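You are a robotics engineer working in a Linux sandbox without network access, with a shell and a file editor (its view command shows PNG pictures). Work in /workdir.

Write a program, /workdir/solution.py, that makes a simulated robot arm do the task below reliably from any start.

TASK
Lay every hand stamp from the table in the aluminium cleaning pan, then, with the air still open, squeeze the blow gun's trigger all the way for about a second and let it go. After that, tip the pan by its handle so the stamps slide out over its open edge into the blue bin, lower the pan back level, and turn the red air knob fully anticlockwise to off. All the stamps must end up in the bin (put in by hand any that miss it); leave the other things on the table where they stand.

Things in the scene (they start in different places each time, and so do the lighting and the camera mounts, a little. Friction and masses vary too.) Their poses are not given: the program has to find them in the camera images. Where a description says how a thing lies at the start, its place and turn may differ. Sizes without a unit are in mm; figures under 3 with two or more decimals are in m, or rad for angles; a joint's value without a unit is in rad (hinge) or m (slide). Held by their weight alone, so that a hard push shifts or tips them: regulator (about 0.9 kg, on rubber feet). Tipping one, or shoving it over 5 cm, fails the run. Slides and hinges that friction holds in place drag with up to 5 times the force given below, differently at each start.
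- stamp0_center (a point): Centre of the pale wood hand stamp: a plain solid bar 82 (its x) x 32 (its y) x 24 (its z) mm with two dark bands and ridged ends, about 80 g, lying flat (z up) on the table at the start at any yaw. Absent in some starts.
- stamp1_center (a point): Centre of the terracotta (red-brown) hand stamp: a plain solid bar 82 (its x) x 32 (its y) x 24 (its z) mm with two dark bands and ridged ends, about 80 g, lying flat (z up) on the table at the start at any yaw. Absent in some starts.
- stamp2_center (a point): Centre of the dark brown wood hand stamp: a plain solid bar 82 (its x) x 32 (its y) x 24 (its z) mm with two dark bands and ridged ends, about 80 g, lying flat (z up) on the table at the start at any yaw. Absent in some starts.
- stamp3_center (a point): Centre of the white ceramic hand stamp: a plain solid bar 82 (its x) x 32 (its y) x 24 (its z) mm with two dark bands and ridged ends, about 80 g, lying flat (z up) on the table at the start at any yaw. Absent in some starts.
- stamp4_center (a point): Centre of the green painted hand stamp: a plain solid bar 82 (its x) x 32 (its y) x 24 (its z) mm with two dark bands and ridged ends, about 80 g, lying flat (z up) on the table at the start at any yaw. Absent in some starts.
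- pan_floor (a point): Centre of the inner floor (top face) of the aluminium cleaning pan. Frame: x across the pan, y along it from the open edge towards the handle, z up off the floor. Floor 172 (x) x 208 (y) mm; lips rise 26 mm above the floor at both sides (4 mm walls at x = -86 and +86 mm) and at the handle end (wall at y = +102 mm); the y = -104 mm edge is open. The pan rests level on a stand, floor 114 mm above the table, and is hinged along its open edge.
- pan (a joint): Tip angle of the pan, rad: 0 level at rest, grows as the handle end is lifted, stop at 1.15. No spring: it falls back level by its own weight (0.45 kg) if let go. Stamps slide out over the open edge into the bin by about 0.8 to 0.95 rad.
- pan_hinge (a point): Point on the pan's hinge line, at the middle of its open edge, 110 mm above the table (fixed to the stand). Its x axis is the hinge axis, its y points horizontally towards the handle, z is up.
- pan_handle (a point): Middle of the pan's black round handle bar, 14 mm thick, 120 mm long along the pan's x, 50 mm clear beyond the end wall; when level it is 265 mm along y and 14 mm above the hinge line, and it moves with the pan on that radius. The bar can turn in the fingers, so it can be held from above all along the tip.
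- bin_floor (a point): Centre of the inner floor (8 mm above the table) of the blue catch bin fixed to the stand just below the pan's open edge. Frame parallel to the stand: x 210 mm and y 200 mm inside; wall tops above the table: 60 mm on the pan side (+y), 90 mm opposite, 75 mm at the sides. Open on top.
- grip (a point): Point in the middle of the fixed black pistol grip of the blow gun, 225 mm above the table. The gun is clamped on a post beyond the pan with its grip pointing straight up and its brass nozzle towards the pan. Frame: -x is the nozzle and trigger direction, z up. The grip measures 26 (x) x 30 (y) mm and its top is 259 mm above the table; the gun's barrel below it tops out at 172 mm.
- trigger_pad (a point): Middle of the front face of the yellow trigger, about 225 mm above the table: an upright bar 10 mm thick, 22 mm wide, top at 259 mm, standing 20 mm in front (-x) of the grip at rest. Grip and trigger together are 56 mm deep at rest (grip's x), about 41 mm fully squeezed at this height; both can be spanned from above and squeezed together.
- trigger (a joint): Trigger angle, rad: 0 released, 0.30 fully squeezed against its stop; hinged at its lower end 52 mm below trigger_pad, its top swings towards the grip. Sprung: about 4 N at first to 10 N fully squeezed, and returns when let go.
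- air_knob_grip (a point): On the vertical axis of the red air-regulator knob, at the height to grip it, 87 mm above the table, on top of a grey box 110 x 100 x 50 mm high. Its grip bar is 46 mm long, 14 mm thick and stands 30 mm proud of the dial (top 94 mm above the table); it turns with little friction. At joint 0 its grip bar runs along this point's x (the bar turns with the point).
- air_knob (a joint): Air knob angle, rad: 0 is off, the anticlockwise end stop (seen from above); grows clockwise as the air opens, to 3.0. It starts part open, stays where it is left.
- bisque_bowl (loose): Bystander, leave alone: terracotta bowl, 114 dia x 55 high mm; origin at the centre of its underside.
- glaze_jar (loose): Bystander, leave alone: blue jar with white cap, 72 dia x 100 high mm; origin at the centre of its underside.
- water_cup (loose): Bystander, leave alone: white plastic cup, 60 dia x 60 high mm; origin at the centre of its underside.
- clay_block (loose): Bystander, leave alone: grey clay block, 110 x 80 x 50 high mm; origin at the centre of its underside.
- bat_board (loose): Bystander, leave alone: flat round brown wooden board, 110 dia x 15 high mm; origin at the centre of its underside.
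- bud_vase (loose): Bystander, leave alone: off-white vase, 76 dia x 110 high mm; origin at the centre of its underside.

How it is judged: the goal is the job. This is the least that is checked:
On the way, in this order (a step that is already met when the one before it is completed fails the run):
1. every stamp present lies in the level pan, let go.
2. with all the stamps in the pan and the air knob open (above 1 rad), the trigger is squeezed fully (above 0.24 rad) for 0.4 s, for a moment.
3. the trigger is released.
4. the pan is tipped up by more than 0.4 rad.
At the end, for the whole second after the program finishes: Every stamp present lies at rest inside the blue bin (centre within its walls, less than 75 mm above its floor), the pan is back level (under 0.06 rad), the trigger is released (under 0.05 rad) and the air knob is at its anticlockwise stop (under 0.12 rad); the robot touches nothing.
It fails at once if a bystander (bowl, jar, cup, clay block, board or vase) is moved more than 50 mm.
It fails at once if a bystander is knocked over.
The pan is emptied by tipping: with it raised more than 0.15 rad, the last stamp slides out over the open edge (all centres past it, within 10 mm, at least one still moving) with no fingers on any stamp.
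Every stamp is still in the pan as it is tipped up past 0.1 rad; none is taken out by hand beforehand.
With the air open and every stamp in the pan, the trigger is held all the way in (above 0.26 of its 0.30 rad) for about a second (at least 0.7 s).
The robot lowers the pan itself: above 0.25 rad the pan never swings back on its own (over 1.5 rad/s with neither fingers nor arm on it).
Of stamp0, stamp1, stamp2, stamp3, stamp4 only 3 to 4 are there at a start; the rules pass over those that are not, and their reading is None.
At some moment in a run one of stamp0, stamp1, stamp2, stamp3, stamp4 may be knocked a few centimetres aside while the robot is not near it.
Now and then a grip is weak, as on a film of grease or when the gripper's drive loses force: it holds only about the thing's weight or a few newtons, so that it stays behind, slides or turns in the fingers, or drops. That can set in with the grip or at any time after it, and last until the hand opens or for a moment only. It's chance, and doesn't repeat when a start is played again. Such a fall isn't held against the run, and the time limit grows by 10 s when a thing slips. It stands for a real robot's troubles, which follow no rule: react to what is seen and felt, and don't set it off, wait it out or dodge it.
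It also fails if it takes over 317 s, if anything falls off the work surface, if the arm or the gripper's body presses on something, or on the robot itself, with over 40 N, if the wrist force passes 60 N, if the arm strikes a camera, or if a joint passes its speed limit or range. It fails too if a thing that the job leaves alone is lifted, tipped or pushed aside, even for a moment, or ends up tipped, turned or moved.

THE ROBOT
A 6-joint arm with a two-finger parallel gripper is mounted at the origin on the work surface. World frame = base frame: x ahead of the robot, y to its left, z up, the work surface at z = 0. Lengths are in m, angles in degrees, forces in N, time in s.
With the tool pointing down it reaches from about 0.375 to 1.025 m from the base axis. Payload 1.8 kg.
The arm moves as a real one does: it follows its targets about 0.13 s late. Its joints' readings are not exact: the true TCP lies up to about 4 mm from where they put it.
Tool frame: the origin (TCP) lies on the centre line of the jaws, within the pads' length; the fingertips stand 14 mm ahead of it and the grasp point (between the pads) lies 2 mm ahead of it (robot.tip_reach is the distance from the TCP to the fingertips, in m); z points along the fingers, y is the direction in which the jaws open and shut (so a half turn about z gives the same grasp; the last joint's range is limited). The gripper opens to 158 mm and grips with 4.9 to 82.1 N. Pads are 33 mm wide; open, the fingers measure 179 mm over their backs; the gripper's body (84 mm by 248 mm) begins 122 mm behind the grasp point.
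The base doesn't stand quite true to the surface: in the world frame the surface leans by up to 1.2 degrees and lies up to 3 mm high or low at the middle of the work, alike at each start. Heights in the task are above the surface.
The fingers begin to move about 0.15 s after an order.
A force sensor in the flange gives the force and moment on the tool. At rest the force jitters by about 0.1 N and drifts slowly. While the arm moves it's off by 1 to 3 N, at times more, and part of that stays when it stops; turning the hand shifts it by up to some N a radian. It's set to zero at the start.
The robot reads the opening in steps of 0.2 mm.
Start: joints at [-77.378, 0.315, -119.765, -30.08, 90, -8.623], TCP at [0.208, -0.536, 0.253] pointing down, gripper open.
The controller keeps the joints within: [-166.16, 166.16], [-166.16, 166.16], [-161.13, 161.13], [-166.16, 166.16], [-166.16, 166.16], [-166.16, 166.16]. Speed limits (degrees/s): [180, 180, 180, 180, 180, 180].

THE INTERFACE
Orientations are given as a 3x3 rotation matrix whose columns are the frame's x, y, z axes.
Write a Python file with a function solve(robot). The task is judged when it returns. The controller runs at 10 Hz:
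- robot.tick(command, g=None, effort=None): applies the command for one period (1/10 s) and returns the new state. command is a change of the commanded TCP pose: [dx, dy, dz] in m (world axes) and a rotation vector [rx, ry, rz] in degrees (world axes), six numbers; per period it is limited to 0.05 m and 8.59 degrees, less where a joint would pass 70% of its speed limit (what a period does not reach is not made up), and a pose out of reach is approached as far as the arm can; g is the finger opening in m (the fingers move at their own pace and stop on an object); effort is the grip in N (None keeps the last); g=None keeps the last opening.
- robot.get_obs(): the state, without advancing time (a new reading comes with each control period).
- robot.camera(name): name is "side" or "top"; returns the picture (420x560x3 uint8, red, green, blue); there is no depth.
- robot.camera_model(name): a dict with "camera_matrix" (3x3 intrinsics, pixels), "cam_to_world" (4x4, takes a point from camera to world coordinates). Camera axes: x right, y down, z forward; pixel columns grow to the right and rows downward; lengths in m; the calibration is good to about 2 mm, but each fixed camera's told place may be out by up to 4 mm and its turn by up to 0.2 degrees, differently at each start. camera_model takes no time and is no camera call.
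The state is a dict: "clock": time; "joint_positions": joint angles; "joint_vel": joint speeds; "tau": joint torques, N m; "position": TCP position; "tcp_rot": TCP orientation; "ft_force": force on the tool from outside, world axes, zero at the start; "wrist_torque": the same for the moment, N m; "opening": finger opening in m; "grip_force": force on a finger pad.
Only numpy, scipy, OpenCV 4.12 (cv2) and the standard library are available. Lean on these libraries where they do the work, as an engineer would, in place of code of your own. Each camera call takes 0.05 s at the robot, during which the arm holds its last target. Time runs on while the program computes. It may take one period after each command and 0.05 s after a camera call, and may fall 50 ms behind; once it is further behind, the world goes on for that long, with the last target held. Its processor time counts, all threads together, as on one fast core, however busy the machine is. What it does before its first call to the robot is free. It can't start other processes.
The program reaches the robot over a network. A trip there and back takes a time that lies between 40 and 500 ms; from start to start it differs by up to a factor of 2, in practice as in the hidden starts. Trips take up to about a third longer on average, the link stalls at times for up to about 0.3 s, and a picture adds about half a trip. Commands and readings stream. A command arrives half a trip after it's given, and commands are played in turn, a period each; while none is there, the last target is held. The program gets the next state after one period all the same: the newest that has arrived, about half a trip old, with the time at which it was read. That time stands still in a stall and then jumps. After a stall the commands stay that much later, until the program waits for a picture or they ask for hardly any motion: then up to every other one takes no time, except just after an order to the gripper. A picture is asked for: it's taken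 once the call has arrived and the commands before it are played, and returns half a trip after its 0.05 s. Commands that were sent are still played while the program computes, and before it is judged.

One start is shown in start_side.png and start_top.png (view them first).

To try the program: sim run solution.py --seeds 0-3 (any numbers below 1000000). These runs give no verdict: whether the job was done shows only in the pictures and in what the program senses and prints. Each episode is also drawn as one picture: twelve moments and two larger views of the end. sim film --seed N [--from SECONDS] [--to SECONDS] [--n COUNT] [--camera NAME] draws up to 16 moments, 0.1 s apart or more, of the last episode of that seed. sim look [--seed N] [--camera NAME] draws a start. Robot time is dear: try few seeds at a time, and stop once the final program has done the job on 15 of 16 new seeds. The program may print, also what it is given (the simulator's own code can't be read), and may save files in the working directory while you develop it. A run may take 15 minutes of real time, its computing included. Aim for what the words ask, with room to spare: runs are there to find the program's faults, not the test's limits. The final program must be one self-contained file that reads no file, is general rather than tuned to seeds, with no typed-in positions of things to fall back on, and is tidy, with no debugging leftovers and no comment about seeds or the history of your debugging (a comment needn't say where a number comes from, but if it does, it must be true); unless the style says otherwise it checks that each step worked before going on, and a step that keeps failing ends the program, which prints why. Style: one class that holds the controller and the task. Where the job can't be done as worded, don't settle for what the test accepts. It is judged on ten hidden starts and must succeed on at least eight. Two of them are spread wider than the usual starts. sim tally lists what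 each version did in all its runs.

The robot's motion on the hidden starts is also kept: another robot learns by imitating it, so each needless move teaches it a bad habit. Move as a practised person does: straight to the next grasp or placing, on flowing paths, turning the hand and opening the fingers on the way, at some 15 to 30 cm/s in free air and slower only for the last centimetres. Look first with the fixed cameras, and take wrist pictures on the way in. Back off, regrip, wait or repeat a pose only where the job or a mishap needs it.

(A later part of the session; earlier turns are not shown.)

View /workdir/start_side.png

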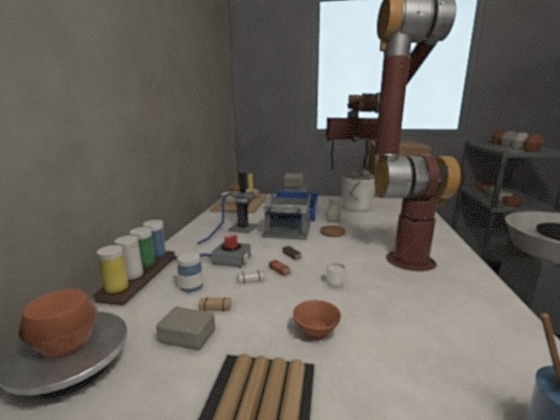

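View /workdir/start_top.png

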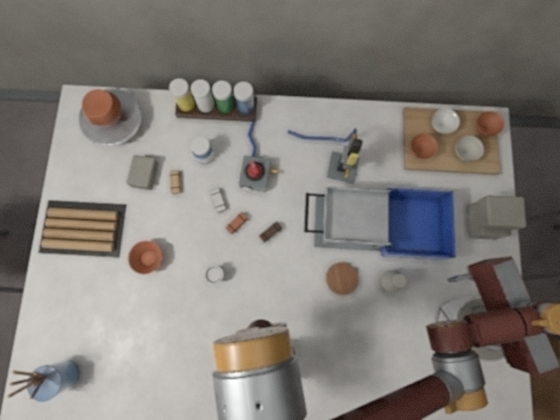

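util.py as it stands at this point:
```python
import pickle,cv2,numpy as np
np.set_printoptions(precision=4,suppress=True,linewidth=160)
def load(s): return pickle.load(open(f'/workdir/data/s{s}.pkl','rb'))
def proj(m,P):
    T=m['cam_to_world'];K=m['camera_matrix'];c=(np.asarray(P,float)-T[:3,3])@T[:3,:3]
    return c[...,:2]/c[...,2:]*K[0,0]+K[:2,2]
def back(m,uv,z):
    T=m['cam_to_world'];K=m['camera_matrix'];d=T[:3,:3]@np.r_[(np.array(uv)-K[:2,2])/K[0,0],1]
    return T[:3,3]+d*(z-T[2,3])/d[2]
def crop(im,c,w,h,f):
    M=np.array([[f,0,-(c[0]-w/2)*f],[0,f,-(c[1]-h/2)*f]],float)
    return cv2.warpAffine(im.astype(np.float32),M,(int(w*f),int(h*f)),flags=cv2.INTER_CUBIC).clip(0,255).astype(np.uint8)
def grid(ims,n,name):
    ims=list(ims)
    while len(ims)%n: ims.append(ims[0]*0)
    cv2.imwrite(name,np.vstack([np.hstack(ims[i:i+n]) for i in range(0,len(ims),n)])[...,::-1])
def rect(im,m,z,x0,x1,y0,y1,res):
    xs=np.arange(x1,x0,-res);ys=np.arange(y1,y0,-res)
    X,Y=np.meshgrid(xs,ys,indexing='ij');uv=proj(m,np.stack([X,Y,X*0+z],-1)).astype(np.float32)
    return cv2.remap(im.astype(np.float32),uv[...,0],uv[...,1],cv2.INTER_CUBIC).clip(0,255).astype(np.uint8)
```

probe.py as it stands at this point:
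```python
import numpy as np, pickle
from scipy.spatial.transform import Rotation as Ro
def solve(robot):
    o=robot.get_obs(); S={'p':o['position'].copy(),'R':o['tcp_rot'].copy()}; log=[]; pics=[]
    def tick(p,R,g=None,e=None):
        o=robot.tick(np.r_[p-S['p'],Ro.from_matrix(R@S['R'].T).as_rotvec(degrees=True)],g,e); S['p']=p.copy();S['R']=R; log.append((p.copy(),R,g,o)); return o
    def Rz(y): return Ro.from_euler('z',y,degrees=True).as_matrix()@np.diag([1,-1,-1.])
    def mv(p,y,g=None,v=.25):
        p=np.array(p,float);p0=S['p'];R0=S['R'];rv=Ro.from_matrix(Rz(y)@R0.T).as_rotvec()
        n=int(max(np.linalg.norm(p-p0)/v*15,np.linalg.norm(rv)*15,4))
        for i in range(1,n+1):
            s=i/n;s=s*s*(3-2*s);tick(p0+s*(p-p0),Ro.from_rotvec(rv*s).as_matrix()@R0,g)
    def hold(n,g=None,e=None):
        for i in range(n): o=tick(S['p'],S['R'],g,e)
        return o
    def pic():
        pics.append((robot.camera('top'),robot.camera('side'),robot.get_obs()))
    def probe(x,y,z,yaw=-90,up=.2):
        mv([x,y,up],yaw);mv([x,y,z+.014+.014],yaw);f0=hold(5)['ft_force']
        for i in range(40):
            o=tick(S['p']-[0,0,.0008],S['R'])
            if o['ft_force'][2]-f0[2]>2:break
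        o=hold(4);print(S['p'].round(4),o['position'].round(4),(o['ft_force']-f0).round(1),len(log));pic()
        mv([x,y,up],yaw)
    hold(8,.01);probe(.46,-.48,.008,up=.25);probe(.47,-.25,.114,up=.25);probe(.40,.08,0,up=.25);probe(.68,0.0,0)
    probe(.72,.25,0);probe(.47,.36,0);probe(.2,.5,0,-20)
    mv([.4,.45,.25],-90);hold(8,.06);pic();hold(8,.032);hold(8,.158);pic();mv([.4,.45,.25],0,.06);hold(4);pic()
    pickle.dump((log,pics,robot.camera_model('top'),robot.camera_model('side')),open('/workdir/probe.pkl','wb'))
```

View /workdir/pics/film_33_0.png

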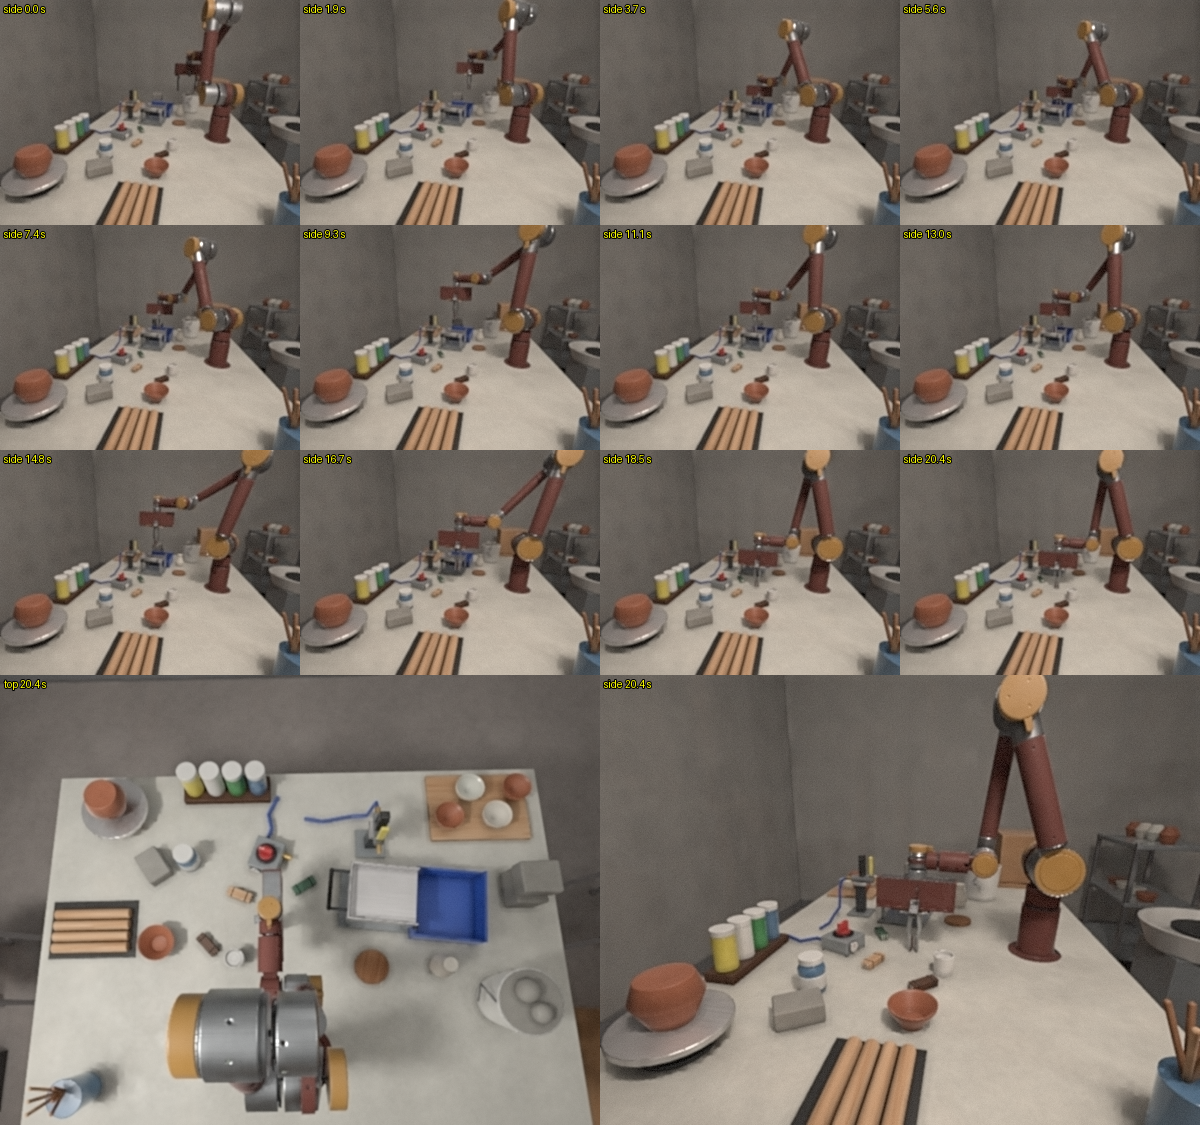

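```bash
cd /workdir; python3 - <<'E'
t=open('probe.py').read()
t=t.replace("pics.append((robot.camera('top'),robot.camera('side'),robot.get_obs()))","pics.append((robot.camera('top'),robot.camera('side'),robot.get_obs()));pickle.dump((log,pics,robot.camera_model('top'),robot.camera_model('side')),open('/workdir/probe.pkl','wb'))")
t=t.replace("mv([x,y,z+.014+.014],yaw);f0=hold(5)['ft_force']","""mv([x,y,z+.014+.014],yaw);o=hold(5);mv(S['p']+[0,0,z+.014+dz-o['position'][2]],yaw);f0=hold(4)['ft_force']""").replace("up=.2):","up=.2,dz=.011):")
t=t.replace("range(40)","range(90)").replace(".0008",".00025").replace(">2:break",">1:break")
t=t.replace("o=hold(4);print(S","print('touch',o['position'].round(4),o['ft_force']-f0);o=hold(3);print(S")
t=t.replace("probe(.46,-.48,.008,up=.25);probe(.47,-.25,.114,up=.25);probe(.40,.08,0,up=.25);probe(.68,0.0,0)","probe(.47,-.25,.114,up=.25,dz=.007);probe(.40,.08,0,up=.25,dz=.007);probe(.68,0.0,0)").replace(";probe(.2,.5,0,-20)","")
open('probe.py','w').write(t)
E
sim run probe.py --seeds 0; python3 - <<'E'
from util import *
from scipy.spatial.transform import Rotation as Ro
log,pics,mt,ms=pickle.load(open('probe.pkl','rb'))
for i,(p,R,g,o) in enumerate(log):
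    if i<190 or i>len(log)-50: print(i,round(o['clock'],2),p,((o['position']-p)*1e3).round(1),Ro.from_matrix(o['tcp_rot']@R.T).as_rotvec(degrees=True).round(1),g,round(o['opening'],4),o['ft_force'].round(1),o['wrist_torque'][2].round(3))
grid([p[0] for p in pics[:9]],3,'/tmp/a.png')
grid([crop(p[1],proj(ms,p[2]['position']+[0,0,.07]),200,200,3) for p in pics[2:]],3,'/tmp/b.png')
E
```

```text
seed 0: ran (56.68 s, 0.06 s of it while the program computed)
  peaks (forces smoothed over 0.04 s; joint_speed as a share of its limit): {'wrist_N': 19.1, 'joint_speed': 0.38}
  printed:
    touch [ 0.4707 -0.252   0.1314] [-1.44122689  0.81731824  2.34815548]
    [ 0.47   -0.25    0.1265] [ 0.4707 -0.252   0.1313] [-5.6  4.4  9.5] 66
    touch [0.4006 0.078  0.0159] [-2.29477752 -0.143143    3.48981967]
    [0.4   0.08  0.011] [0.4006 0.078  0.0159] [-10.   -0.4  17.2] 144
    touch [ 0.6806 -0.0026  0.0121] [-1.85935249  0.239236    2.84058775]
    [0.68   0.     0.0071] [ 0.6806 -0.0026  0.0121] [-5.7 -0.1  8.5] 251
    touch [0.7205 0.2473 0.0097] [-0.71036722  0.22791434  1.35824876]
    [0.72   0.25   0.0049] [0.7206 0.2473 0.0096] [-3.4 -0.9  5.4] 361
    touch [0.4704 0.3581 0.0127] [-0.3748215  -0.33473079  1.65648554]
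    [0.47   0.36   0.0078] [0.4705 0.358  0.0126] [-5.3 -3.5 10.1] 459
seed 0 drawn, picture: /workdir/pics/film_34_0.png
1 run
0 0.07 [ 0.2078 -0.5337  0.2482] [-0.1 -0.  -0. ] [ 0.  0. -0.] 0.01 0.158 [-0.  -0.1 -0.3] -0.0
1 0.17 [ 0.2078 -0.5337  0.2482] [-0.  -0.1  0. ] [-0.  0. -0.] 0.01 0.158 [-0.1  0.2  0.1] 0.004
2 0.27 [ 0.2078 -0.5337  0.2482] [ 0.  -0.   0.1] [-0.  0. -0.] 0.01 0.1436 [-0.2 -0.3 -0.2] 0.004
3 0.38 [ 0.2078 -0.5337  0.2482] [-0.1 -0.1  0.1] [-0.  0. -0.] 0.01 0.1133 [-0.5 -0.4  0.2] -0.01
4 0.47 [ 0.2078 -0.5337  0.2482] [-0.  -0.1  0.1] [-0.  0. -0.] 0.01 0.0834 [-0.2 -0.6 -0.6] -0.005
5 0.57 [ 0.2078 -0.5337  0.2482] [ 0.  -0.1  0.1] [-0. -0. -0.] 0.01 0.0535 [-0.2 -0.2 -0.7] 0.0
6 0.67 [ 0.2078 -0.5337  0.2482] [-0.  -0.1  0.1] [-0.  0. -0.] 0.01 0.0258 [-0.5 -0.2 -0.1] -0.014
7 0.78 [ 0.2078 -0.5337  0.2482] [ 0.  -0.1  0.1] [-0.  0. -0.] 0.01 0.0117 [-0.3 -0.4 -0.4] -0.002
8 0.88 [ 0.2092 -0.5321  0.2482] [-1.5 -1.6  0. ] [0.  0.  0.1] None 0.0103 [-0.   0.  -0.1] -0.001
9 0.97 [ 0.2134 -0.5276  0.2483] [-5.6 -6.1  0. ] [0.  0.  0.5] None 0.01 [ 0.1 -0.1 -0.4] -0.006
10 1.07 [ 0.22   -0.5205  0.2483] [-12.2 -13.    0.3] [-0.   0.   0.7] None 0.01 [-1.6 -0.6 -1. ] -0.004
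11 1.18 [ 0.2288 -0.511   0.2484] [-16.3 -20.9   3.8] [-0.4 -0.1  1. ] None 0.01 [-0.4 -1.5  0.3] 0.01
12 1.27 [ 0.2396 -0.4993  0.2485] [-20.3 -25.5   4.6] [-0.6 -0.1  1.4] None 0.01 [-1.1 -0.9  0.3] -0.006
13 1.38 [ 0.252  -0.4859  0.2485] [-23.8 -28.3   4. ] [-0.5 -0.1  1.8] None 0.01 [-0.5  0.6 -1.8] 0.003
14 1.48 [ 0.2658 -0.4709  0.2486] [-26.8 -31.9   4.3] [-0.5 -0.1  2.1] None 0.01 [-0.7 -0.4 -0.4] -0.014
15 1.57 [ 0.2809 -0.4546  0.2487] [-30.5 -36.2   4.5] [-0.6 -0.1  2.4] None 0.01 [-1.  -0.4 -0.5] 0.005
16 1.68 [ 0.2968 -0.4374  0.2488] [-31.5 -37.6   4.7] [-0.6 -0.1  2.5] None 0.01 [-0.5 -1.  -0.3] -0.004
17 1.77 [ 0.3134 -0.4195  0.2489] [-33.  -39.7   5. ] [-0.6 -0.1  2.7] None 0.01 [-0.1  0.7 -0.6] -0.001
18 1.87 [ 0.3303 -0.4011  0.2491] [-35.3 -42.6   5.2] [-0.7 -0.2  2.9] None 0.01 [ 0.9 -0.3 -0.6] -0.002
19 1.98 [ 0.3474 -0.3826  0.2492] [-34.2 -42.    5.5] [-0.7 -0.2  2.9] None 0.01 [ 0.8 -1.3 -0.3] -0.006
20 2.08 [ 0.3644 -0.3643  0.2493] [-34.  -42.3   5.8] [-0.7 -0.2  2.9] None 0.01 [ 0.9 -0.6 -0.7] -0.01
21 2.17 [ 0.381  -0.3463  0.2494] [-33.4 -41.9   6. ] [-0.8 -0.3  2.8] None 0.01 [ 0.  -0.5 -0.5] -0.009
22 2.27 [ 0.3969 -0.3291  0.2495] [-33.7 -42.3   6.1] [-0.8 -0.3  2.9] None 0.01 [ 1.  -0.1  0.4] 0.002
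23 2.38 [ 0.4119 -0.3128  0.2496] [-30.7 -39.1   6.2] [-0.8 -0.3  2.7] None 0.01 [ 0.5 -0.9 -0.4] -0.006
24 2.48 [ 0.4258 -0.2978  0.2497] [-28.9 -36.3   6.1] [-0.8 -0.3  2.5] None 0.01 [ 1.4 -0.6 -1. ] -0.006
25 2.58 [ 0.4382 -0.2844  0.2498] [-27.2 -32.2   6. ] [-0.7 -0.3  2.3] None 0.01 [ 1.8 -1.2  0.2] -0.006
26 2.67 [ 0.449  -0.2728  0.2499] [-25.  -27.6   5.2] [-0.7 -0.2  2.1] None 0.01 [ 2.8  0.1 -1.2] -0.004
27 2.77 [ 0.4578 -0.2632  0.2499] [-21.5 -23.4   5.4] [-0.7 -0.2  1.8] None 0.01 [ 3.3 -0.2 -1.8] -0.004
28 2.88 [ 0.4644 -0.2561  0.25  ] [-17.4 -18.6   5.3] [-0.6 -0.2  1.4] None 0.01 [ 3.3 -1.2 -0.8] 0.002
29 2.98 [ 0.4686 -0.2516  0.25  ] [-12.8 -13.2   5.1] [-0.6 -0.1  1.1] None 0.01 [ 3.2 -0.8 -0.6] 0.006
30 3.08 [ 0.47 -0.25  0.25] [-7.5 -7.3  5.1] [-0.6 -0.1  0.6] None 0.01 [ 3.3  0.  -0.3] -0.007
31 3.17 [ 0.47  -0.25   0.242] [-2.7 -3.3 12.9] [-0.6 -0.   0.3] None 0.01 [ 3.  -0.9 -0.9] -0.001
32 3.27 [ 0.47  -0.25   0.222] [-0.2 -2.1 32.1] [-0.7 -0.   0.1] None 0.01 [ 2.5 -0.4  0.6] -0.002
33 3.37 [ 0.47  -0.25   0.196] [ 3.4 -4.4 55. ] [-1.  -0.4  0. ] None 0.01 [ 2.7 -2.7  2.4] 0.0
34 3.47 [ 0.47 -0.25  0.17] [ 4.6 -5.3 64.8] [-1.1 -0.5 -0. ] None 0.01 [ 2.5 -0.7  1.3] 0.014
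35 3.58 [ 0.47 -0.25  0.15] [ 3.4 -4.5 56.6] [-0.9 -0.2 -0. ] None 0.01 [ 2.9 -1.5 -0.8] 0.005
36 3.67 [ 0.47  -0.25   0.142] [ 2.9 -4.3 38.6] [-0.8 -0.1 -0. ] None 0.01 [ 1.8 -1.4 -1.3] 0.007
37 3.77 [ 0.47  -0.25   0.142] [ 1.9 -3.4 17.4] [-0.6  0.1 -0. ] None 0.01 [ 3.2 -1.9 -1.9] -0.007
38 3.88 [ 0.47  -0.25   0.142] [ 1.6 -3.1  7.1] [-0.6  0.2 -0. ] None 0.01 [ 3.6 -0.8 -2. ] -0.004
39 3.98 [ 0.47  -0.25   0.142] [ 2.3 -3.6  6.2] [-0.7 -0.  -0. ] None 0.01 [ 3.1 -1.  -0.4] 0.015
40 4.08 [ 0.47  -0.25   0.142] [ 2.4 -3.8  6.2] [-0.8 -0.1 -0. ] None 0.01 [ 3.  -1.   0.2] 0.009
41 4.17 [ 0.47  -0.25   0.142] [ 1.5 -3.   5.3] [-0.7  0.  -0. ] None 0.01 [ 2.9 -0.7 -0.4] -0.001
42 4.28 [ 0.47   -0.25    0.1401] [ 1.1 -2.8  6.8] [-0.7  0.  -0. ] None 0.01 [ 3.5 -1.  -0.1] 0.01
43 4.38 [ 0.47   -0.25    0.1359] [ 1.  -2.7 10.9] [-0.7  0.  -0. ] None 0.01 [ 2.8 -1.  -0.6] -0.005
44 4.47 [ 0.47   -0.25    0.1316] [ 1.4 -3.  13.9] [-0.8 -0.1 -0. ] None 0.01 [ 3.4 -0.5 -0. ] -0.004
45 4.57 [ 0.47   -0.25    0.1297] [ 0.9 -2.7 11.8] [-0.7  0.  -0. ] None 0.01 [ 3.4 -1.1 -0.6] 0.006
46 4.67 [ 0.47   -0.25    0.1297] [ 0.2 -2.2  6.6] [-0.6  0.1 -0. ] None 0.01 [ 2.7 -1.2 -1.1] 0.003
47 4.78 [ 0.47   -0.25    0.1297] [ 0.1 -2.1  4.2] [-0.6  0.2 -0. ] None 0.01 [ 2.7 -1.7 -0.7] -0.008
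48 4.88 [ 0.47   -0.25    0.1297] [ 0.7 -2.   4.2] [-0.7  0.1  0. ] None 0.01 [ 2.9 -1.3 -0.6] -0.001
49 4.97 [ 0.47   -0.25    0.1297] [ 0.8 -2.2  4.3] [-0.7  0.1  0. ] None 0.01 [ 3.  -1.1 -0.3] -0.011
50 5.08 [ 0.47   -0.25    0.1295] [ 0.8 -2.1  4.5] [-0.7  0.1  0. ] None 0.01 [ 2.9 -1.5 -0.8] 0.005
51 5.17 [ 0.47   -0.25    0.1292] [ 0.8 -2.1  4.8] [-0.7  0.1  0. ] None 0.01 [ 2.3 -1.9 -0.5] -0.008
52 5.27 [ 0.47  -0.25   0.129] [ 0.8 -2.1  5.1] [-0.7  0.1  0. ] None 0.01 [ 2.8 -1.6 -0.2] -0.015
53 5.38 [ 0.47   -0.25    0.1287] [ 1.2 -2.4  5.4] [-0.7  0.   0. ] None 0.01 [ 2.8 -0.8 -0.3] 0.004
54 5.47 [ 0.47   -0.25    0.1285] [ 0.7 -2.   4.8] [-0.7  0.1  0. ] None 0.01 [ 2.6 -1.1 -0.4] 0.0
55 5.58 [ 0.47   -0.25    0.1282] [ 0.5 -1.9  4.6] [-0.7  0.1  0. ] None 0.01 [ 2.9 -1.3 -1. ] -0.002
56 5.67 [ 0.47  -0.25   0.128] [ 0.6 -2.   4.7] [-0.7  0.1  0. ] None 0.01 [ 3.3 -1.3 -0.3] -0.001
57 5.78 [ 0.47   -0.25    0.1277] [ 0.7 -2.1  4.8] [-0.7  0.1  0. ] None 0.01 [ 3.  -1.3 -0.1] 0.001
58 5.88 [ 0.47   -0.25    0.1275] [ 0.9 -2.2  5. ] [-0.7  0.1  0. ] None 0.01 [ 3.  -1.4 -0.4] -0.003
59 5.97 [ 0.47   -0.25    0.1272] [ 0.7 -2.1  4.8] [-0.7  0.1  0. ] None 0.01 [ 3.  -1.3 -0. ] -0.002
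60 6.07 [ 0.47  -0.25   0.127] [ 0.5 -1.9  4.6] [-0.7  0.1  0. ] None 0.01 [ 2.9 -0.7 -0.2] -0.009
61 6.17 [ 0.47   -0.25    0.1267] [ 0.7 -2.1  4.8] [-0.7  0.1  0. ] None 0.01 [ 3.  -0.8 -0.5] 0.003
62 6.27 [ 0.47   -0.25    0.1265] [ 0.7 -2.   4.9] [-0.7  0.1  0. ] None 0.01 [ 1.6 -0.3  2.1] -0.014
63 6.37 [ 0.47   -0.25    0.1265] [ 0.7 -2.1  4.9] [-0.7  0.1  0. ] None 0.01 [-0.8  1.8  6.2] -0.039
64 6.47 [ 0.47   -0.25    0.1265] [ 0.7 -2.1  4.9] [-0.7  0.1  0. ] None 0.01 [-2.5  3.2  9.4] -0.062
65 6.58 [ 0.47   -0.25    0.1265] [ 0.7 -2.   4.9] [-0.7  0.1  0. ] None 0.01 [-2.6  3.3  9.2] -0.055
66 6.95 [ 0.47   -0.25    0.1333] [ 0.7 -2.1 -1.9] [-0.7  0.1  0. ] None 0.01 [-2.7  3.5  9.7] -0.059
67 7.06 [ 0.47   -0.25    0.1509] [  0.7  -2.  -19.6] [-0.7  0.1  0. ] None 0.01 [ 2.6 -0.3  0.8] 0.01
68 7.16 [ 0.47   -0.25    0.1751] [ -3.4   0.8 -40.4] [-0.3  0.7  0. ] None 0.01 [ 2.1  0.3 -2.3] -0.01
69 7.26 [ 0.47   -0.25    0.2014] [ -3.    0.2 -49.1] [-0.3  0.6 -0. ] None 0.01 [ 2.  -1.  -2.1] 0.003
70 7.35 [ 0.47   -0.25    0.2255] [ -1.3  -0.1 -50.6] [-0.4  0.4  0. ] None 0.01 [ 4.5 -0.5  0.1] 0.002
71 7.46 [ 0.47   -0.25    0.2432] [ -0.6  -0.8 -40.3] [-0.5  0.3  0. ] None 0.01 [2.9 0.5 0. ] -0.002
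72 7.55 [ 0.47 -0.25  0.25] [  0.   -1.6 -25.2] [-0.6  0.2  0. ] None 0.01 [ 3.6 -0.9  0.5] 0.001
73 7.66 [ 0.4695 -0.2476  0.25  ] [ 1.2 -4.2 -7.1] [-0.7  0.   0. ] None 0.01 [ 2.9 -1.1  1.2] -0.008
74 7.75 [ 0.468  -0.2408  0.25  ] [  1.8 -10.6  -1. ] [-0.7  0.1  0. ] None 0.01 [ 2.8 -1.1  0.2] 0.003
75 7.86 [ 0.4657 -0.23    0.25  ] [  2.4 -18.3   0.3] [-0.5  0.3 -0.1] None 0.01 [ 2.9 -1.9 -1.2] 0.006
76 7.96 [ 0.4627 -0.2157  0.25  ] [  6.7 -27.4   5.2] [-0.8 -0.1 -0.1] None 0.01 [ 2.7 -2.8  0.8] -0.015
77 8.06 [ 0.4591 -0.1984  0.25  ] [  7.6 -32.4   5.1] [-0.8 -0.  -0.1] None 0.01 [ 3.3 -1.6 -1.2] -0.009
78 8.16 [ 0.4549 -0.1787  0.25  ] [  7.9 -36.3   4.3] [-0.7  0.1 -0. ] None 0.01 [ 2.4 -2.1 -1. ] 0.001
79 8.25 [ 0.4503 -0.157   0.25  ] [  9.3 -41.8   4.7] [-0.7  0.  -0. ] None 0.01 [ 3.2 -2.7 -0.1] -0.005
80 8.35 [ 0.4454 -0.1338  0.25  ] [ 10.  -44.8   4.8] [-0.7  0.   0. ] None 0.01 [ 2.1 -3.   0.1] -0.007
81 8.45 [ 0.4402 -0.1097  0.25  ] [ 10.6 -47.2   4.9] [-0.7  0.   0. ] None 0.01 [ 2.1 -1.5  0.2] 0.008
82 8.56 [ 0.435 -0.085  0.25 ] [ 10.6 -46.6   5.1] [-0.7 -0.   0. ] None 0.01 [ 3.  -2.2 -0.3] 0.0
83 8.66 [ 0.4298 -0.0603  0.25  ] [ 10.7 -47.1   5.2] [-0.7 -0.   0. ] None 0.01 [ 2.9 -3.4 -1.9] -0.005
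84 8.76 [ 0.4246 -0.0362  0.25  ] [ 10.8 -48.2   5.3] [-0.7 -0.1  0. ] None 0.01 [ 4.9 -1.7 -0.4] -0.015
85 8.86 [ 0.4197 -0.013   0.25  ] [ 10.7 -47.1   5.3] [-0.7 -0.1  0. ] None 0.01 [ 2.4 -1.3 -1.8] -0.015
86 8.96 [0.4151 0.0087 0.25  ] [ 10.2 -44.9   5.4] [-0.6 -0.1  0. ] None 0.01 [ 2.7 -2.4 -0.6] -0.004
87 9.06 [0.4109 0.0284 0.25  ] [  9.4 -41.7   5.4] [-0.6 -0.1  0.1] None 0.01 [ 1.7 -1.6 -0.1] -0.005
88 9.15 [0.4073 0.0457 0.25  ] [  8.8 -39.1   5.4] [-0.6 -0.1  0.1] None 0.01 [ 3.5 -0.8  0. ] -0.003
89 9.26 [0.4043 0.06   0.25  ] [  7.1 -32.2   5.4] [-0.6 -0.1  0.1] None 0.01 [ 2.9 -1.   0.1] -0.005
90 9.35 [0.402  0.0708 0.25  ] [  6.  -27.3   5.4] [-0.6 -0.1  0.1] None 0.01 [ 3.7 -0.9 -1. ] 0.004
91 9.45 [0.4005 0.0776 0.25  ] [  4.4 -19.8   5.5] [-0.6 -0.1  0.1] None 0.01 [ 3.  -0.6  0.1] -0.005
92 9.55 [0.4  0.08 0.25] [  2.5 -11.4   5.4] [-0.6 -0.1  0.1] None 0.01 [ 2.6 -0.4 -0.6] -0.003
93 9.66 [0.4    0.08   0.2463] [ 1.1 -4.8  8.9] [-0.6 -0.1  0.1] None 0.01 [ 2.8 -1.8 -0.3] -0.007
94 9.76 [0.4    0.08   0.2359] [ 0.6 -2.5 19.3] [-0.6 -0.1  0.1] None 0.01 [ 3.3 -1.3  0.1] 0.004
95 9.86 [0.4  0.08 0.22] [-0.4 -2.1 31.8] [-0.7  0.1  0. ] None 0.01 [ 1.7 -1.1  0.8] 0.003
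96 9.96 [0.4    0.08   0.1999] [ 0.2 -2.2 42.6] [-0.7  0.  -0. ] None 0.01 [ 2.2 -1.7  0.3] 0.001
97 10.06 [0.4    0.08   0.1767] [ 0.2 -2.3 50.7] [-0.7  0.1 -0. ] None 0.01 [3.7 0.  0.7] 0.009
98 10.16 [0.4    0.08   0.1518] [ 0.4 -2.2 56.6] [-0.7  0.1 -0. ] None 0.01 [ 2.2 -0.3 -0.7] -0.011
99 10.26 [0.4    0.08   0.1262] [ 0.7 -2.3 59.7] [-0.7  0.1 -0. ] None 0.01 [ 1.2 -1.3 -0.6] -0.015
100 10.36 [0.4    0.08   0.1013] [ 0.9 -2.3 60.2] [-0.7  0.1 -0. ] None 0.01 [ 2.9 -2.7 -0. ] -0.003
101 10.45 [0.4    0.08   0.0781] [ 1.2 -2.3 60.2] [-0.7  0.1 -0. ] None 0.01 [ 2.4 -0.4 -1. ] -0.005
102 10.56 [0.4   0.08  0.058] [ 1.5 -2.3 53.3] [-0.7  0.2 -0. ] None 0.01 [ 3.4 -1.5 -0.2] -0.0
103 10.66 [0.4    0.08   0.0421] [ 1.6 -2.4 45.6] [-0.7  0.2 -0. ] None 0.01 [ 4.2 -2.8 -0.1] -0.002
104 10.76 [0.4    0.08   0.0317] [ 1.7 -2.4 35.2] [-0.7  0.3 -0. ] None 0.01 [ 1.8 -2.3  0.2] -0.013
105 10.86 [0.4   0.08  0.028] [ 1.5 -2.3 22. ] [-0.6  0.3 -0. ] None 0.01 [ 2.5 -1.5 -1.5] 0.0
106 10.96 [0.4   0.08  0.028] [ 1.2 -2.3 10.1] [-0.6  0.4 -0. ] None 0.01 [ 4.1 -0.7 -2.2] 0.003
107 11.05 [0.4   0.08  0.028] [ 1.2 -2.2  5. ] [-0.6  0.4 -0. ] None 0.01 [ 3.6 -0.3 -1.3] 0.001
108 11.16 [0.4   0.08  0.028] [ 1.7 -2.1  4.4] [-0.6  0.2 -0. ] None 0.01 [ 2.1 -0.4 -0.7] -0.007
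109 11.26 [0.4   0.08  0.028] [ 1.9 -2.3  4.7] [-0.7  0.  -0. ] None 0.01 [ 2.3 -1.4 -0.5] -0.0
110 11.36 [0.4   0.08  0.028] [ 1.2 -2.3  4.5] [-0.7  0.1 -0. ] None 0.01 [ 2.1 -1.1 -0.9] -0.006
111 11.45 [0.4    0.08   0.0262] [ 1.1 -2.3  6.3] [-0.7  0.1 -0. ] None 0.01 [ 2.3 -1.1 -0.8] -0.0
112 11.56 [0.4    0.08   0.0222] [ 1.2 -2.3 10.4] [-0.7  0.  -0. ] None 0.01 [ 2.3 -1.3 -0.1] 0.001
113 11.65 [0.4    0.08   0.0183] [ 1.6 -2.4 13.3] [-0.7 -0.1 -0. ] None 0.01 [ 2.8 -1.2  0.7] 0.002
114 11.76 [0.4    0.08   0.0165] [ 1.2 -2.4 11.1] [-0.7  0.  -0. ] None 0.01 [ 2.8 -1.8  0.3] 0.001
115 11.86 [0.4    0.08   0.0165] [ 0.5 -2.4  6.8] [-0.7  0.1 -0. ] None 0.01 [ 2.7 -1.3 -0.4] 0.001
116 11.96 [0.4    0.08   0.0165] [ 0.2 -2.3  4.3] [-0.7  0.2 -0. ] None 0.01 [ 3.9 -0.9 -1. ] -0.001
117 12.06 [0.4    0.08   0.0165] [ 0.4 -2.2  4. ] [-0.7  0.1 -0. ] None 0.01 [ 3.4 -0.7 -0.7] 0.014
118 12.15 [0.4    0.08   0.0165] [ 0.8 -2.3  4.2] [-0.7  0.1 -0. ] None 0.01 [ 3.4 -1.1 -0.4] -0.003
119 12.26 [0.4    0.08   0.0162] [ 0.7 -2.3  4.4] [-0.7  0.1 -0. ] None 0.01 [ 3.2 -0.8 -0.5] -0.005
120 12.36 [0.4   0.08  0.016] [ 0.7 -2.3  4.7] [-0.7  0.1 -0. ] None 0.01 [ 3.  -1.  -0.8] 0.002
121 12.46 [0.4    0.08   0.0157] [ 0.9 -2.3  5.1] [-0.7  0.  -0. ] None 0.01 [ 2.4 -0.9 -0.2] 0.002
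122 12.56 [0.4    0.08   0.0155] [ 0.9 -2.1  5.1] [-0.7  0.   0. ] None 0.01 [ 3.  -0.8 -0.3] -0.007
123 12.66 [0.4    0.08   0.0152] [ 0.9 -2.   5.1] [-0.7  0.1  0. ] None 0.01 [ 3.8 -0.7  0.3] 0.002
124 12.76 [0.4   0.08  0.015] [ 0.8 -2.   4.9] [-0.7  0.1  0. ] None 0.01 [ 3.4 -0.8  0.1] 0.007
125 12.86 [0.4    0.08   0.0147] [ 0.3 -2.   4.7] [-0.7  0.1  0. ] None 0.01 [ 3.1 -1.  -0.6] 0.001
126 12.96 [0.4    0.08   0.0145] [ 0.4 -2.   4.8] [-0.7  0.1  0. ] None 0.01 [ 3.6 -1.3  0.1] 0.001
127 13.06 [0.4    0.08   0.0142] [ 0.3 -2.   4.7] [-0.7  0.1  0. ] None 0.01 [ 3.4 -1.3 -0.4] 0.003
128 13.16 [0.4   0.08  0.014] [ 0.4 -2.   4.7] [-0.7  0.1  0. ] None 0.01 [ 3.3 -1.3 -0. ] -0.001
129 13.26 [0.4    0.08   0.0137] [ 0.4 -2.   4.7] [-0.7  0.1  0. ] None 0.01 [ 3.4 -1.4 -0.3] -0.0
130 13.36 [0.4    0.08   0.0135] [ 0.4 -2.   4.8] [-0.7  0.1  0. ] None 0.01 [ 2.8 -1.2 -0.2] 0.004
131 13.46 [0.4    0.08   0.0132] [ 0.5 -2.   4.8] [-0.7  0.1  0. ] None 0.01 [ 2.5 -1.  -0.2] -0.009
132 13.55 [0.4   0.08  0.013] [ 0.4 -2.   4.8] [-0.7  0.1  0. ] None 0.01 [ 2.6 -1.  -0.2] 0.001
133 13.66 [0.4    0.08   0.0127] [ 0.5 -2.   4.8] [-0.7  0.1  0. ] None 0.01 [ 3.  -1.5 -0.2] 0.002
134 13.76 [0.4    0.08   0.0125] [ 0.5 -2.   4.8] [-0.7  0.1  0. ] None 0.01 [ 2.9 -1.3 -0.4] -0.004
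135 13.85 [0.4    0.08   0.0122] [ 0.5 -2.   4.8] [-0.7  0.1  0. ] None 0.01 [ 2.9 -1.2 -0.2] -0.005
136 13.95 [0.4   0.08  0.012] [ 0.5 -2.   4.8] [-0.7  0.1  0. ] None 0.01 [ 2.2 -0.9 -0. ] -0.006
137 14.06 [0.4    0.08   0.0117] [ 0.5 -2.   4.8] [-0.7  0.1  0. ] None 0.01 [ 2.6 -0.7 -0.1] -0.003
138 14.16 [0.4    0.08   0.0115] [ 0.6 -2.   4.8] [-0.7  0.1  0. ] None 0.01 [ 2.8 -0.9 -0.1] -0.007
139 14.26 [0.4    0.08   0.0112] [ 0.6 -2.   4.8] [-0.7  0.1  0. ] None 0.01 [ 2.5 -1.1 -0.2] 0.006
140 14.35 [0.4   0.08  0.011] [ 0.6 -2.   4.9] [-0.7  0.1  0. ] None 0.01 [ 1.1 -1.3  3.1] 0.009
141 14.46 [0.4   0.08  0.011] [ 0.6 -2.   4.9] [-0.7  0.   0. ] None 0.01 [-2.7 -1.5 10.8] -0.002
142 14.56 [0.4   0.08  0.011] [ 0.6 -2.   4.9] [-0.7  0.   0. ] None 0.01 [-5.8 -1.7 16.4] -0.001
143 14.66 [0.4   0.08  0.011] [ 0.6 -2.   4.9] [-0.7 -0.   0. ] None 0.01 [-6.6 -1.5 16.8] -0.003
144 15.06 [0.4    0.08   0.0144] [ 0.6 -2.   1.4] [-0.7  0.   0. ] None 0.01 [-6.2 -0.9 16.6] 0.004
145 15.16 [0.4    0.08   0.0242] [ 0.7 -2.  -8.2] [-0.7  0.   0. ] None 0.01 [ 0.7 -1.2 -0.5] 0.002
146 15.26 [0.4    0.08   0.0392] [ -0.4  -2.1 -19.4] [-0.7  0.2  0. ] None 0.01 [ 2.2 -1.5 -1.7] 0.007
147 15.36 [0.4    0.08   0.0584] [ -1.9  -2.4 -28.6] [-0.7  0.4 -0. ] None 0.01 [ 3.7 -3.  -1.9] -0.0
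148 15.46 [0.4    0.08   0.0807] [ -4.5  -2.2 -36.6] [-0.7  0.6  0. ] None 0.01 [ 2.4 -1.1 -1.4] -0.008
149 15.56 [0.4   0.08  0.105] [ -3.9  -2.2 -42.5] [-0.7  0.5  0. ] None 0.01 [ 3.4 -3.1 -1.3] -0.005
150 15.66 [0.4    0.08   0.1305] [ -4.1  -1.9 -46.5] [-0.7  0.5  0. ] None 0.01 [ 4.5 -1.6 -2.2] 0.005
151 15.76 [0.4    0.08   0.1559] [ -3.6  -1.7 -47.9] [-0.6  0.5  0. ] None 0.01 [ 4.6 -0.1 -1.4] 0.0
152 15.86 [0.4    0.08   0.1803] [ -3.2  -1.7 -47.3] [-0.6  0.4  0. ] None 0.01 [ 3.6  0.3 -1.5] 0.006
153 15.96 [0.4    0.08   0.2026] [ -2.9  -1.8 -44.7] [-0.6  0.4  0. ] None 0.01 [ 3.4 -0.2 -1.1] -0.003
154 16.05 [0.4    0.08   0.2218] [ -2.7  -1.9 -42. ] [-0.7  0.3  0. ] None 0.01 [ 2.8 -1.6 -0.3] -0.007
155 16.16 [0.4    0.08   0.2368] [ -2.4  -1.8 -33.4] [-0.7  0.3  0. ] None 0.01 [ 3.1 -0.7 -0.2] 0.003
156 16.26 [0.4    0.08   0.2465] [ -2.3  -1.9 -24.8] [-0.7  0.3  0. ] None 0.01 [ 3.1 -1.2 -0.6] 0.006
157 16.36 [0.4  0.08 0.25] [ -2.2  -1.9 -14.1] [-0.7  0.3  0. ] None 0.01 [ 3.6 -1.6 -0.2] -0.009
158 16.4 [0.4028 0.0792 0.2495] [-5.  -1.2 -9.2] [-0.7  0.3  0. ] None 0.01 [ 1.9 -1.9  0.1] 0.004
159 16.56 [0.4107 0.0769 0.2481] [-11.8   1.2   1.3] [-0.7  0.3  0. ] None 0.01 [ 2.6 -1.  -0.6] -0.003
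160 16.66 [0.4231 0.0734 0.2459] [-20.4   5.    6.4] [-0.6  0.1  0.2] None 0.01 [1.7 0.5 1. ] 0.002
161 16.76 [0.4392 0.0688 0.243 ] [-29.5   7.2   7.5] [-0.7  0.4  0.2] None 0.01 [ 1.3 -0.  -1.1] 0.008
162 16.86 [0.4584 0.0633 0.2396] [-35.5   9.    9.2] [-0.7  0.3  0.2] None 0.01 [ 2.8 -1.4  0.2] -0.002
163 16.96 [0.48   0.0571 0.2357] [-41.   10.6  10. ] [-0.7  0.4  0.2] None 0.01 [ 1.5 -1.7 -0.5] -0.011
164 17.05 [0.5033 0.0505 0.2315] [-46.9  12.3  10.9] [-0.7  0.4  0.2] None 0.01 [ 2.8 -1.6  0.1] 0.002
165 17.16 [0.5277 0.0435 0.2272] [-48.   12.7  11. ] [-0.6  0.5  0.1] None 0.01 [ 1.8 -0.   0.5] -0.015
166 17.26 [0.5523 0.0365 0.2228] [-49.5  13.1  11. ] [-0.6  0.5  0.1] None 0.01 [ 2.4 -1.4 -0.4] -0.004
167 17.36 [0.5767 0.0295 0.2185] [-49.5  13.2  10.7] [-0.6  0.5  0.1] None 0.01 [ 1.7 -1.8 -1.1] -0.001
168 17.46 [0.6    0.0229 0.2143] [-48.3  12.9  10.1] [-0.6  0.6  0.1] None 0.01 [ 2.6 -0.9 -1.4] -0.011
169 17.56 [0.6216 0.0167 0.2104] [-45.8  12.2   9.2] [-0.6  0.6  0.1] None 0.01 [ 2.  -0.  -2.8] -0.007
170 17.66 [0.6408 0.0112 0.207 ] [-41.9  11.1   8.1] [-0.6  0.6  0.1] None 0.01 [ 1.9  0.3 -0.1] -0.01
171 17.76 [0.6569 0.0066 0.2041] [-36.7   9.7   6.6] [-0.6  0.7  0.1] None 0.01 [ 2.4 -1.2 -1.1] -0.0
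172 17.86 [0.6693 0.0031 0.2019] [-30.2   7.7   5. ] [-0.6  0.7  0.1] None 0.01 [ 3.6 -0.4 -1.4] 0.001
173 17.96 [0.6772 0.0008 0.2005] [-21.9   5.4   3.4] [-0.6  0.6  0.1] None 0.01 [ 2.5 -0.1  0.3] -0.003
174 18.06 [0.68 0.   0.2 ] [-12.2   2.6   1.8] [-0.6  0.5  0.1] None 0.01 [ 3.  -0.9 -1.1] -0.0
175 18.15 [0.68   0.     0.1952] [-4.3  0.1  6.6] [-0.6  0.3  0.1] None 0.01 [ 3.3 -1.4 -1.1] 0.005
176 18.26 [0.68   0.     0.1821] [-0.3 -1.2 20.1] [-0.7  0.2  0.1] None 0.01 [ 3.2 -1.6  0.9] -0.005
177 18.36 [0.68   0.     0.1628] [ 1.7 -1.5 35.5] [-0.7  0.   0.1] None 0.01 [ 2.8 -0.8  1.2] -0.008
178 18.38 [0.68   0.     0.1395] [ 2.6 -1.6 58.1] [-0.7 -0.1  0.1] None 0.01 [ 3.8 -0.   1.9] -0.001
179 18.56 [0.68  0.    0.114] [ 0.2 -2.1 55.6] [-0.6  0.4  0. ] None 0.01 [ 0.6 -1.2 -2.8] 0.001
180 18.66 [0.68   0.     0.0885] [ 3.8 -2.1 73.9] [-0.7 -0.3  0. ] None 0.01 [ 4.  -0.3  2.3] -0.004
181 18.76 [0.68   0.     0.0652] [ 5.4 -3.1 77.2] [-0.8 -0.5 -0. ] None 0.01 [ 3.8 -1.6  2.3] -0.012
182 18.86 [0.68   0.     0.0459] [ 2.6 -2.1 68.3] [-0.7 -0.   0. ] None 0.01 [ 2.7  1.2 -1.2] -0.004
183 18.95 [0.68   0.     0.0328] [ 2.9 -2.8 58.7] [-0.7 -0.  -0. ] None 0.01 [ 3.3 -0.9 -1.1] -0.004
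184 19.06 [0.68  0.    0.028] [ 2.6 -2.3 38.6] [-0.7  0.   0. ] None 0.01 [ 2.3 -1.3 -0.7] -0.012
185 19.16 [0.68  0.    0.028] [ 1.9 -2.7 20.2] [-0.7  0.1 -0. ] None 0.01 [ 1.5 -1.6 -0.7] 0.009
186 19.26 [0.68  0.    0.028] [ 1.4 -2.3  8.7] [-0.7  0.2  0. ] None 0.01 [ 1.8 -1.  -2. ] -0.011
187 19.36 [0.68  0.    0.028] [ 1.3 -2.4  5. ] [-0.7  0.1 -0. ] None 0.01 [ 1.7 -1.8 -2.2] -0.009
188 19.46 [0.68  0.    0.028] [ 2.3 -2.3  5.7] [-0.7 -0.1  0. ] None 0.01 [ 2.8 -0.8  0.2] -0.006
189 19.55 [0.68  0.    0.028] [ 1.9 -2.5  5.4] [-0.7 -0.   0. ] None 0.01 [ 3.1 -1.1 -0.8] 0.011
479 49.62 [0.4  0.45 0.25] [ 0.9 -3.2  3.3] [-0.7  0.2 -0. ] 0.06 0.0201 [ 3.3 -1.3 -1. ] -0.004
480 49.74 [0.4  0.45 0.25] [ 0.6 -3.   3.4] [-0.7  0.2 -0.1] 0.06 0.0511 [ 3.3 -1.2 -0.7] 0.001
481 49.83 [0.4  0.45 0.25] [ 0.8 -2.8  3.7] [-0.7  0.1 -0.1] 0.06 0.0588 [ 3.5 -1.4 -0.4] -0.005
482 49.94 [0.4  0.45 0.25] [ 0.7 -2.6  3.9] [-0.7  0.1 -0. ] 0.06 0.0598 [ 3.3 -1.6 -0.5] -0.01
483 50.04 [0.4  0.45 0.25] [ 0.6 -2.4  3.9] [-0.7  0.1 -0. ] 0.06 0.06 [ 3.4 -1.5 -0.3] -0.005
484 50.14 [0.4  0.45 0.25] [ 0.6 -2.3  4. ] [-0.7  0.1 -0. ] 0.06 0.06 [ 3.4 -1.5 -0.4] -0.005
485 50.52 [0.4  0.45 0.25] [ 0.5 -2.1  4.1] [-0.7  0.1  0. ] 0.032 0.06 [ 3.5 -1.2 -0.7] -0.005
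486 50.61 [0.4  0.45 0.25] [ 0.5 -2.1  4.1] [-0.7  0.1  0. ] 0.032 0.06 [ 3.4 -1.3 -0.4] 0.002
487 50.71 [0.4  0.45 0.25] [ 0.5 -2.1  4.5] [-0.6  0.1  0. ] 0.032 0.0459 [ 3.1 -1.3 -0.3] -0.011
488 50.73 [0.4  0.45 0.25] [ 0.6 -2.   4.6] [-0.6  0.1  0. ] 0.032 0.0402 [ 3.  -1.3 -0.2] -0.003
489 50.92 [0.4  0.45 0.25] [ 0.5 -2.1  4.6] [-0.6  0.1  0. ] 0.032 0.0323 [ 2.9 -1.2 -0.5] 0.001
490 51.02 [0.4  0.45 0.25] [ 0.5 -2.1  4.5] [-0.6  0.1  0. ] 0.032 0.032 [ 3.1 -1.3 -0.8] 0.003
491 51.12 [0.4  0.45 0.25] [ 0.5 -2.1  4.6] [-0.6  0.1  0. ] 0.032 0.032 [ 2.5 -1.6 -0.2] -0.008
492 51.22 [0.4  0.45 0.25] [ 0.5 -2.1  4.6] [-0.6  0.1  0. ] 0.032 0.032 [ 3.1 -1.4 -0.4] -0.008
493 51.31 [0.4  0.45 0.25] [ 0.6 -2.2  4.5] [-0.7  0.1  0. ] 0.158 0.032 [ 2.9 -1.3 -0.6] 0.006
494 51.41 [0.4  0.45 0.25] [ 0.6 -2.2  4.6] [-0.6  0.1  0. ] 0.158 0.032 [ 3.  -0.9 -1. ] 0.013
495 51.52 [0.4  0.45 0.25] [ 0.6 -2.2  4.6] [-0.7  0.1  0. ] 0.158 0.0421 [ 3.1 -0.8 -0.6] 0.004
496 51.61 [0.4  0.45 0.25] [ 0.6 -2.2  4.5] [-0.7  0.1  0. ] 0.158 0.0669 [ 3.3 -1.2 -0.4] 0.009
497 51.72 [0.4  0.45 0.25] [ 0.6 -2.2  4.5] [-0.7  0.1  0. ] 0.158 0.0989 [ 3.1 -1.2 -0.2] 0.007
498 51.82 [0.4  0.45 0.25] [ 0.6 -2.2  4.5] [-0.7  0.1  0. ] 0.158 0.1291 [ 3.2 -1.4 -0.8] -0.0
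499 51.92 [0.4  0.45 0.25] [ 0.6 -2.2  4.5] [-0.7  0.1  0. ] 0.158 0.153 [ 3.1 -1.3 -0.7] 0.008
500 52.02 [0.4  0.45 0.25] [ 0.6 -2.2  4.6] [-0.7  0.1 -0. ] 0.158 0.1573 [ 2.9 -1.6 -0.6] -0.004
501 52.42 [0.4  0.45 0.25] [ 0.6 -2.2  4.6] [-0.7  0.1 -0.5] 0.06 0.158 [ 2.9 -1.5 -0.9] -0.008
502 52.52 [0.4  0.45 0.25] [ 0.6 -2.2  4.5] [-0.7  0.1 -1.9] 0.06 0.158 [ 3.2 -1.3 -0.9] -0.04
503 52.62 [0.4  0.45 0.25] [ 0.6 -2.2  4.6] [-0.7  0.1 -3.3] 0.06 0.1393 [ 3.1 -1.2 -0.9] -0.007
504 52.7 [0.4  0.45 0.25] [ 0.6 -2.2  4.6] [-0.7  0.  -5. ] 0.06 0.1157 [ 2.4 -0.7 -0.8] -0.003
505 52.82 [0.4  0.45 0.25] [ 0.8 -2.4  4.5] [-0.7  0.  -5.9] 0.06 0.0808 [ 3.  -0.9 -0.3] 0.004
506 52.92 [0.4  0.45 0.25] [ 0.9 -2.4  4.6] [-0.7 -0.  -7.3] 0.06 0.0629 [ 1.7 -1.2 -0.2] -0.002
507 53.02 [0.4  0.45 0.25] [ 0.9 -2.6  4.5] [-0.7 -0.  -8.3] 0.06 0.0602 [ 1.4 -0.3 -0.5] 0.001
508 53.11 [0.4  0.45 0.25] [ 0.6 -2.3  4.5] [-0.7 -0.1 -9.6] 0.06 0.06 [-0.1  0.1  0.3] -0.001
509 53.21 [0.4  0.45 0.25] [ 0.6 -2.4  4.6] [ -0.8  -0.1 -10.3] 0.06 0.06 [ 0.9 -0.5 -0.1] -0.007
510 53.32 [0.4  0.45 0.25] [ 0.6 -2.1  5.2] [ -0.7  -0.2 -10.4] 0.06 0.06 [-1.1  0.4  0.2] 0.004
511 53.42 [0.4  0.45 0.25] [ 0.5 -2.3  5.3] [ -0.7  -0.2 -10.7] 0.06 0.06 [-2.5  0.8  0.1] 0.002
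512 53.52 [0.4  0.45 0.25] [ 0.8 -2.1  5.8] [ -0.7  -0.3 -10.9] 0.06 0.06 [-2.5 -0.6 -0.5] -0.0
513 53.62 [0.4  0.45 0.25] [ 1.3 -1.6  6.5] [ -0.6  -0.4 -10.9] 0.06 0.06 [-3.7  0.1 -0.7] 0.01
514 53.71 [0.4  0.45 0.25] [ 1.3 -1.6  6.6] [ -0.5  -0.4 -11.3] 0.06 0.06 [-5.1  0.6 -1.1] 0.017
515 53.81 [0.4  0.45 0.25] [ 1.2 -1.7  6.3] [ -0.5  -0.4 -11. ] 0.06 0.06 [-5.7 -0.4 -1.5] 0.031
516 53.92 [0.4  0.45 0.25] [ 1.2 -1.7  6.4] [ -0.5  -0.5 -10. ] 0.06 0.06 [-6.6 -0.8 -1.3] 0.028
517 54.02 [0.4  0.45 0.25] [ 1.2 -1.7  6.4] [-0.4 -0.5 -9.3] 0.06 0.06 [-7.3 -1.1  0.2] 0.05
518 54.12 [0.4  0.45 0.25] [ 1.2 -1.7  6.4] [-0.4 -0.6 -8.5] 0.06 0.06 [-7.  -3.1  0.5] 0.048
519 54.22 [0.4  0.45 0.25] [ 1.2 -1.8  6.3] [-0.4 -0.6 -7.5] 0.06 0.06 [-8.4 -2.2 -1.1] 0.065
520 54.32 [0.4  0.45 0.25] [ 1.2 -1.7  6.5] [-0.3 -0.6 -6.4] 0.06 0.06 [-9.  -2.7 -0.8] 0.061
521 54.42 [0.4  0.45 0.25] [ 1.1 -1.7  6.4] [-0.3 -0.7 -5.1] 0.06 0.06 [-8.5 -2.6  0.1] 0.079
522 54.51 [0.4  0.45 0.25] [ 1.2 -1.7  6.4] [-0.3 -0.7 -3.8] 0.06 0.06 [-9.6 -3.6 -0.5] 0.08
523 54.62 [0.4  0.45 0.25] [ 1.1 -1.7  6.4] [-0.3 -0.7 -2. ] 0.06 0.06 [-9.4 -4.2 -0.4] 0.069
524 54.72 [0.4  0.45 0.25] [ 1.3 -1.6  6.3] [-0.3 -0.7 -0.6] None 0.06 [-10.1  -3.5  -0.2] 0.083
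525 54.81 [0.4  0.45 0.25] [ 0.7 -1.6  5.6] [-0.2 -0.7 -0.1] None 0.06 [-10.   -4.   -0.1] 0.073
526 54.92 [0.4  0.45 0.25] [ 0.2 -1.8  4.8] [-0.2 -0.7  0. ] None 0.06 [-10.1  -3.8  -0.4] 0.074
527 55.02 [0.4  0.45 0.25] [ 0.1 -1.7  4.7] [-0.1 -0.7  0.1] None 0.06 [-10.3  -4.   -0.8] 0.079
```

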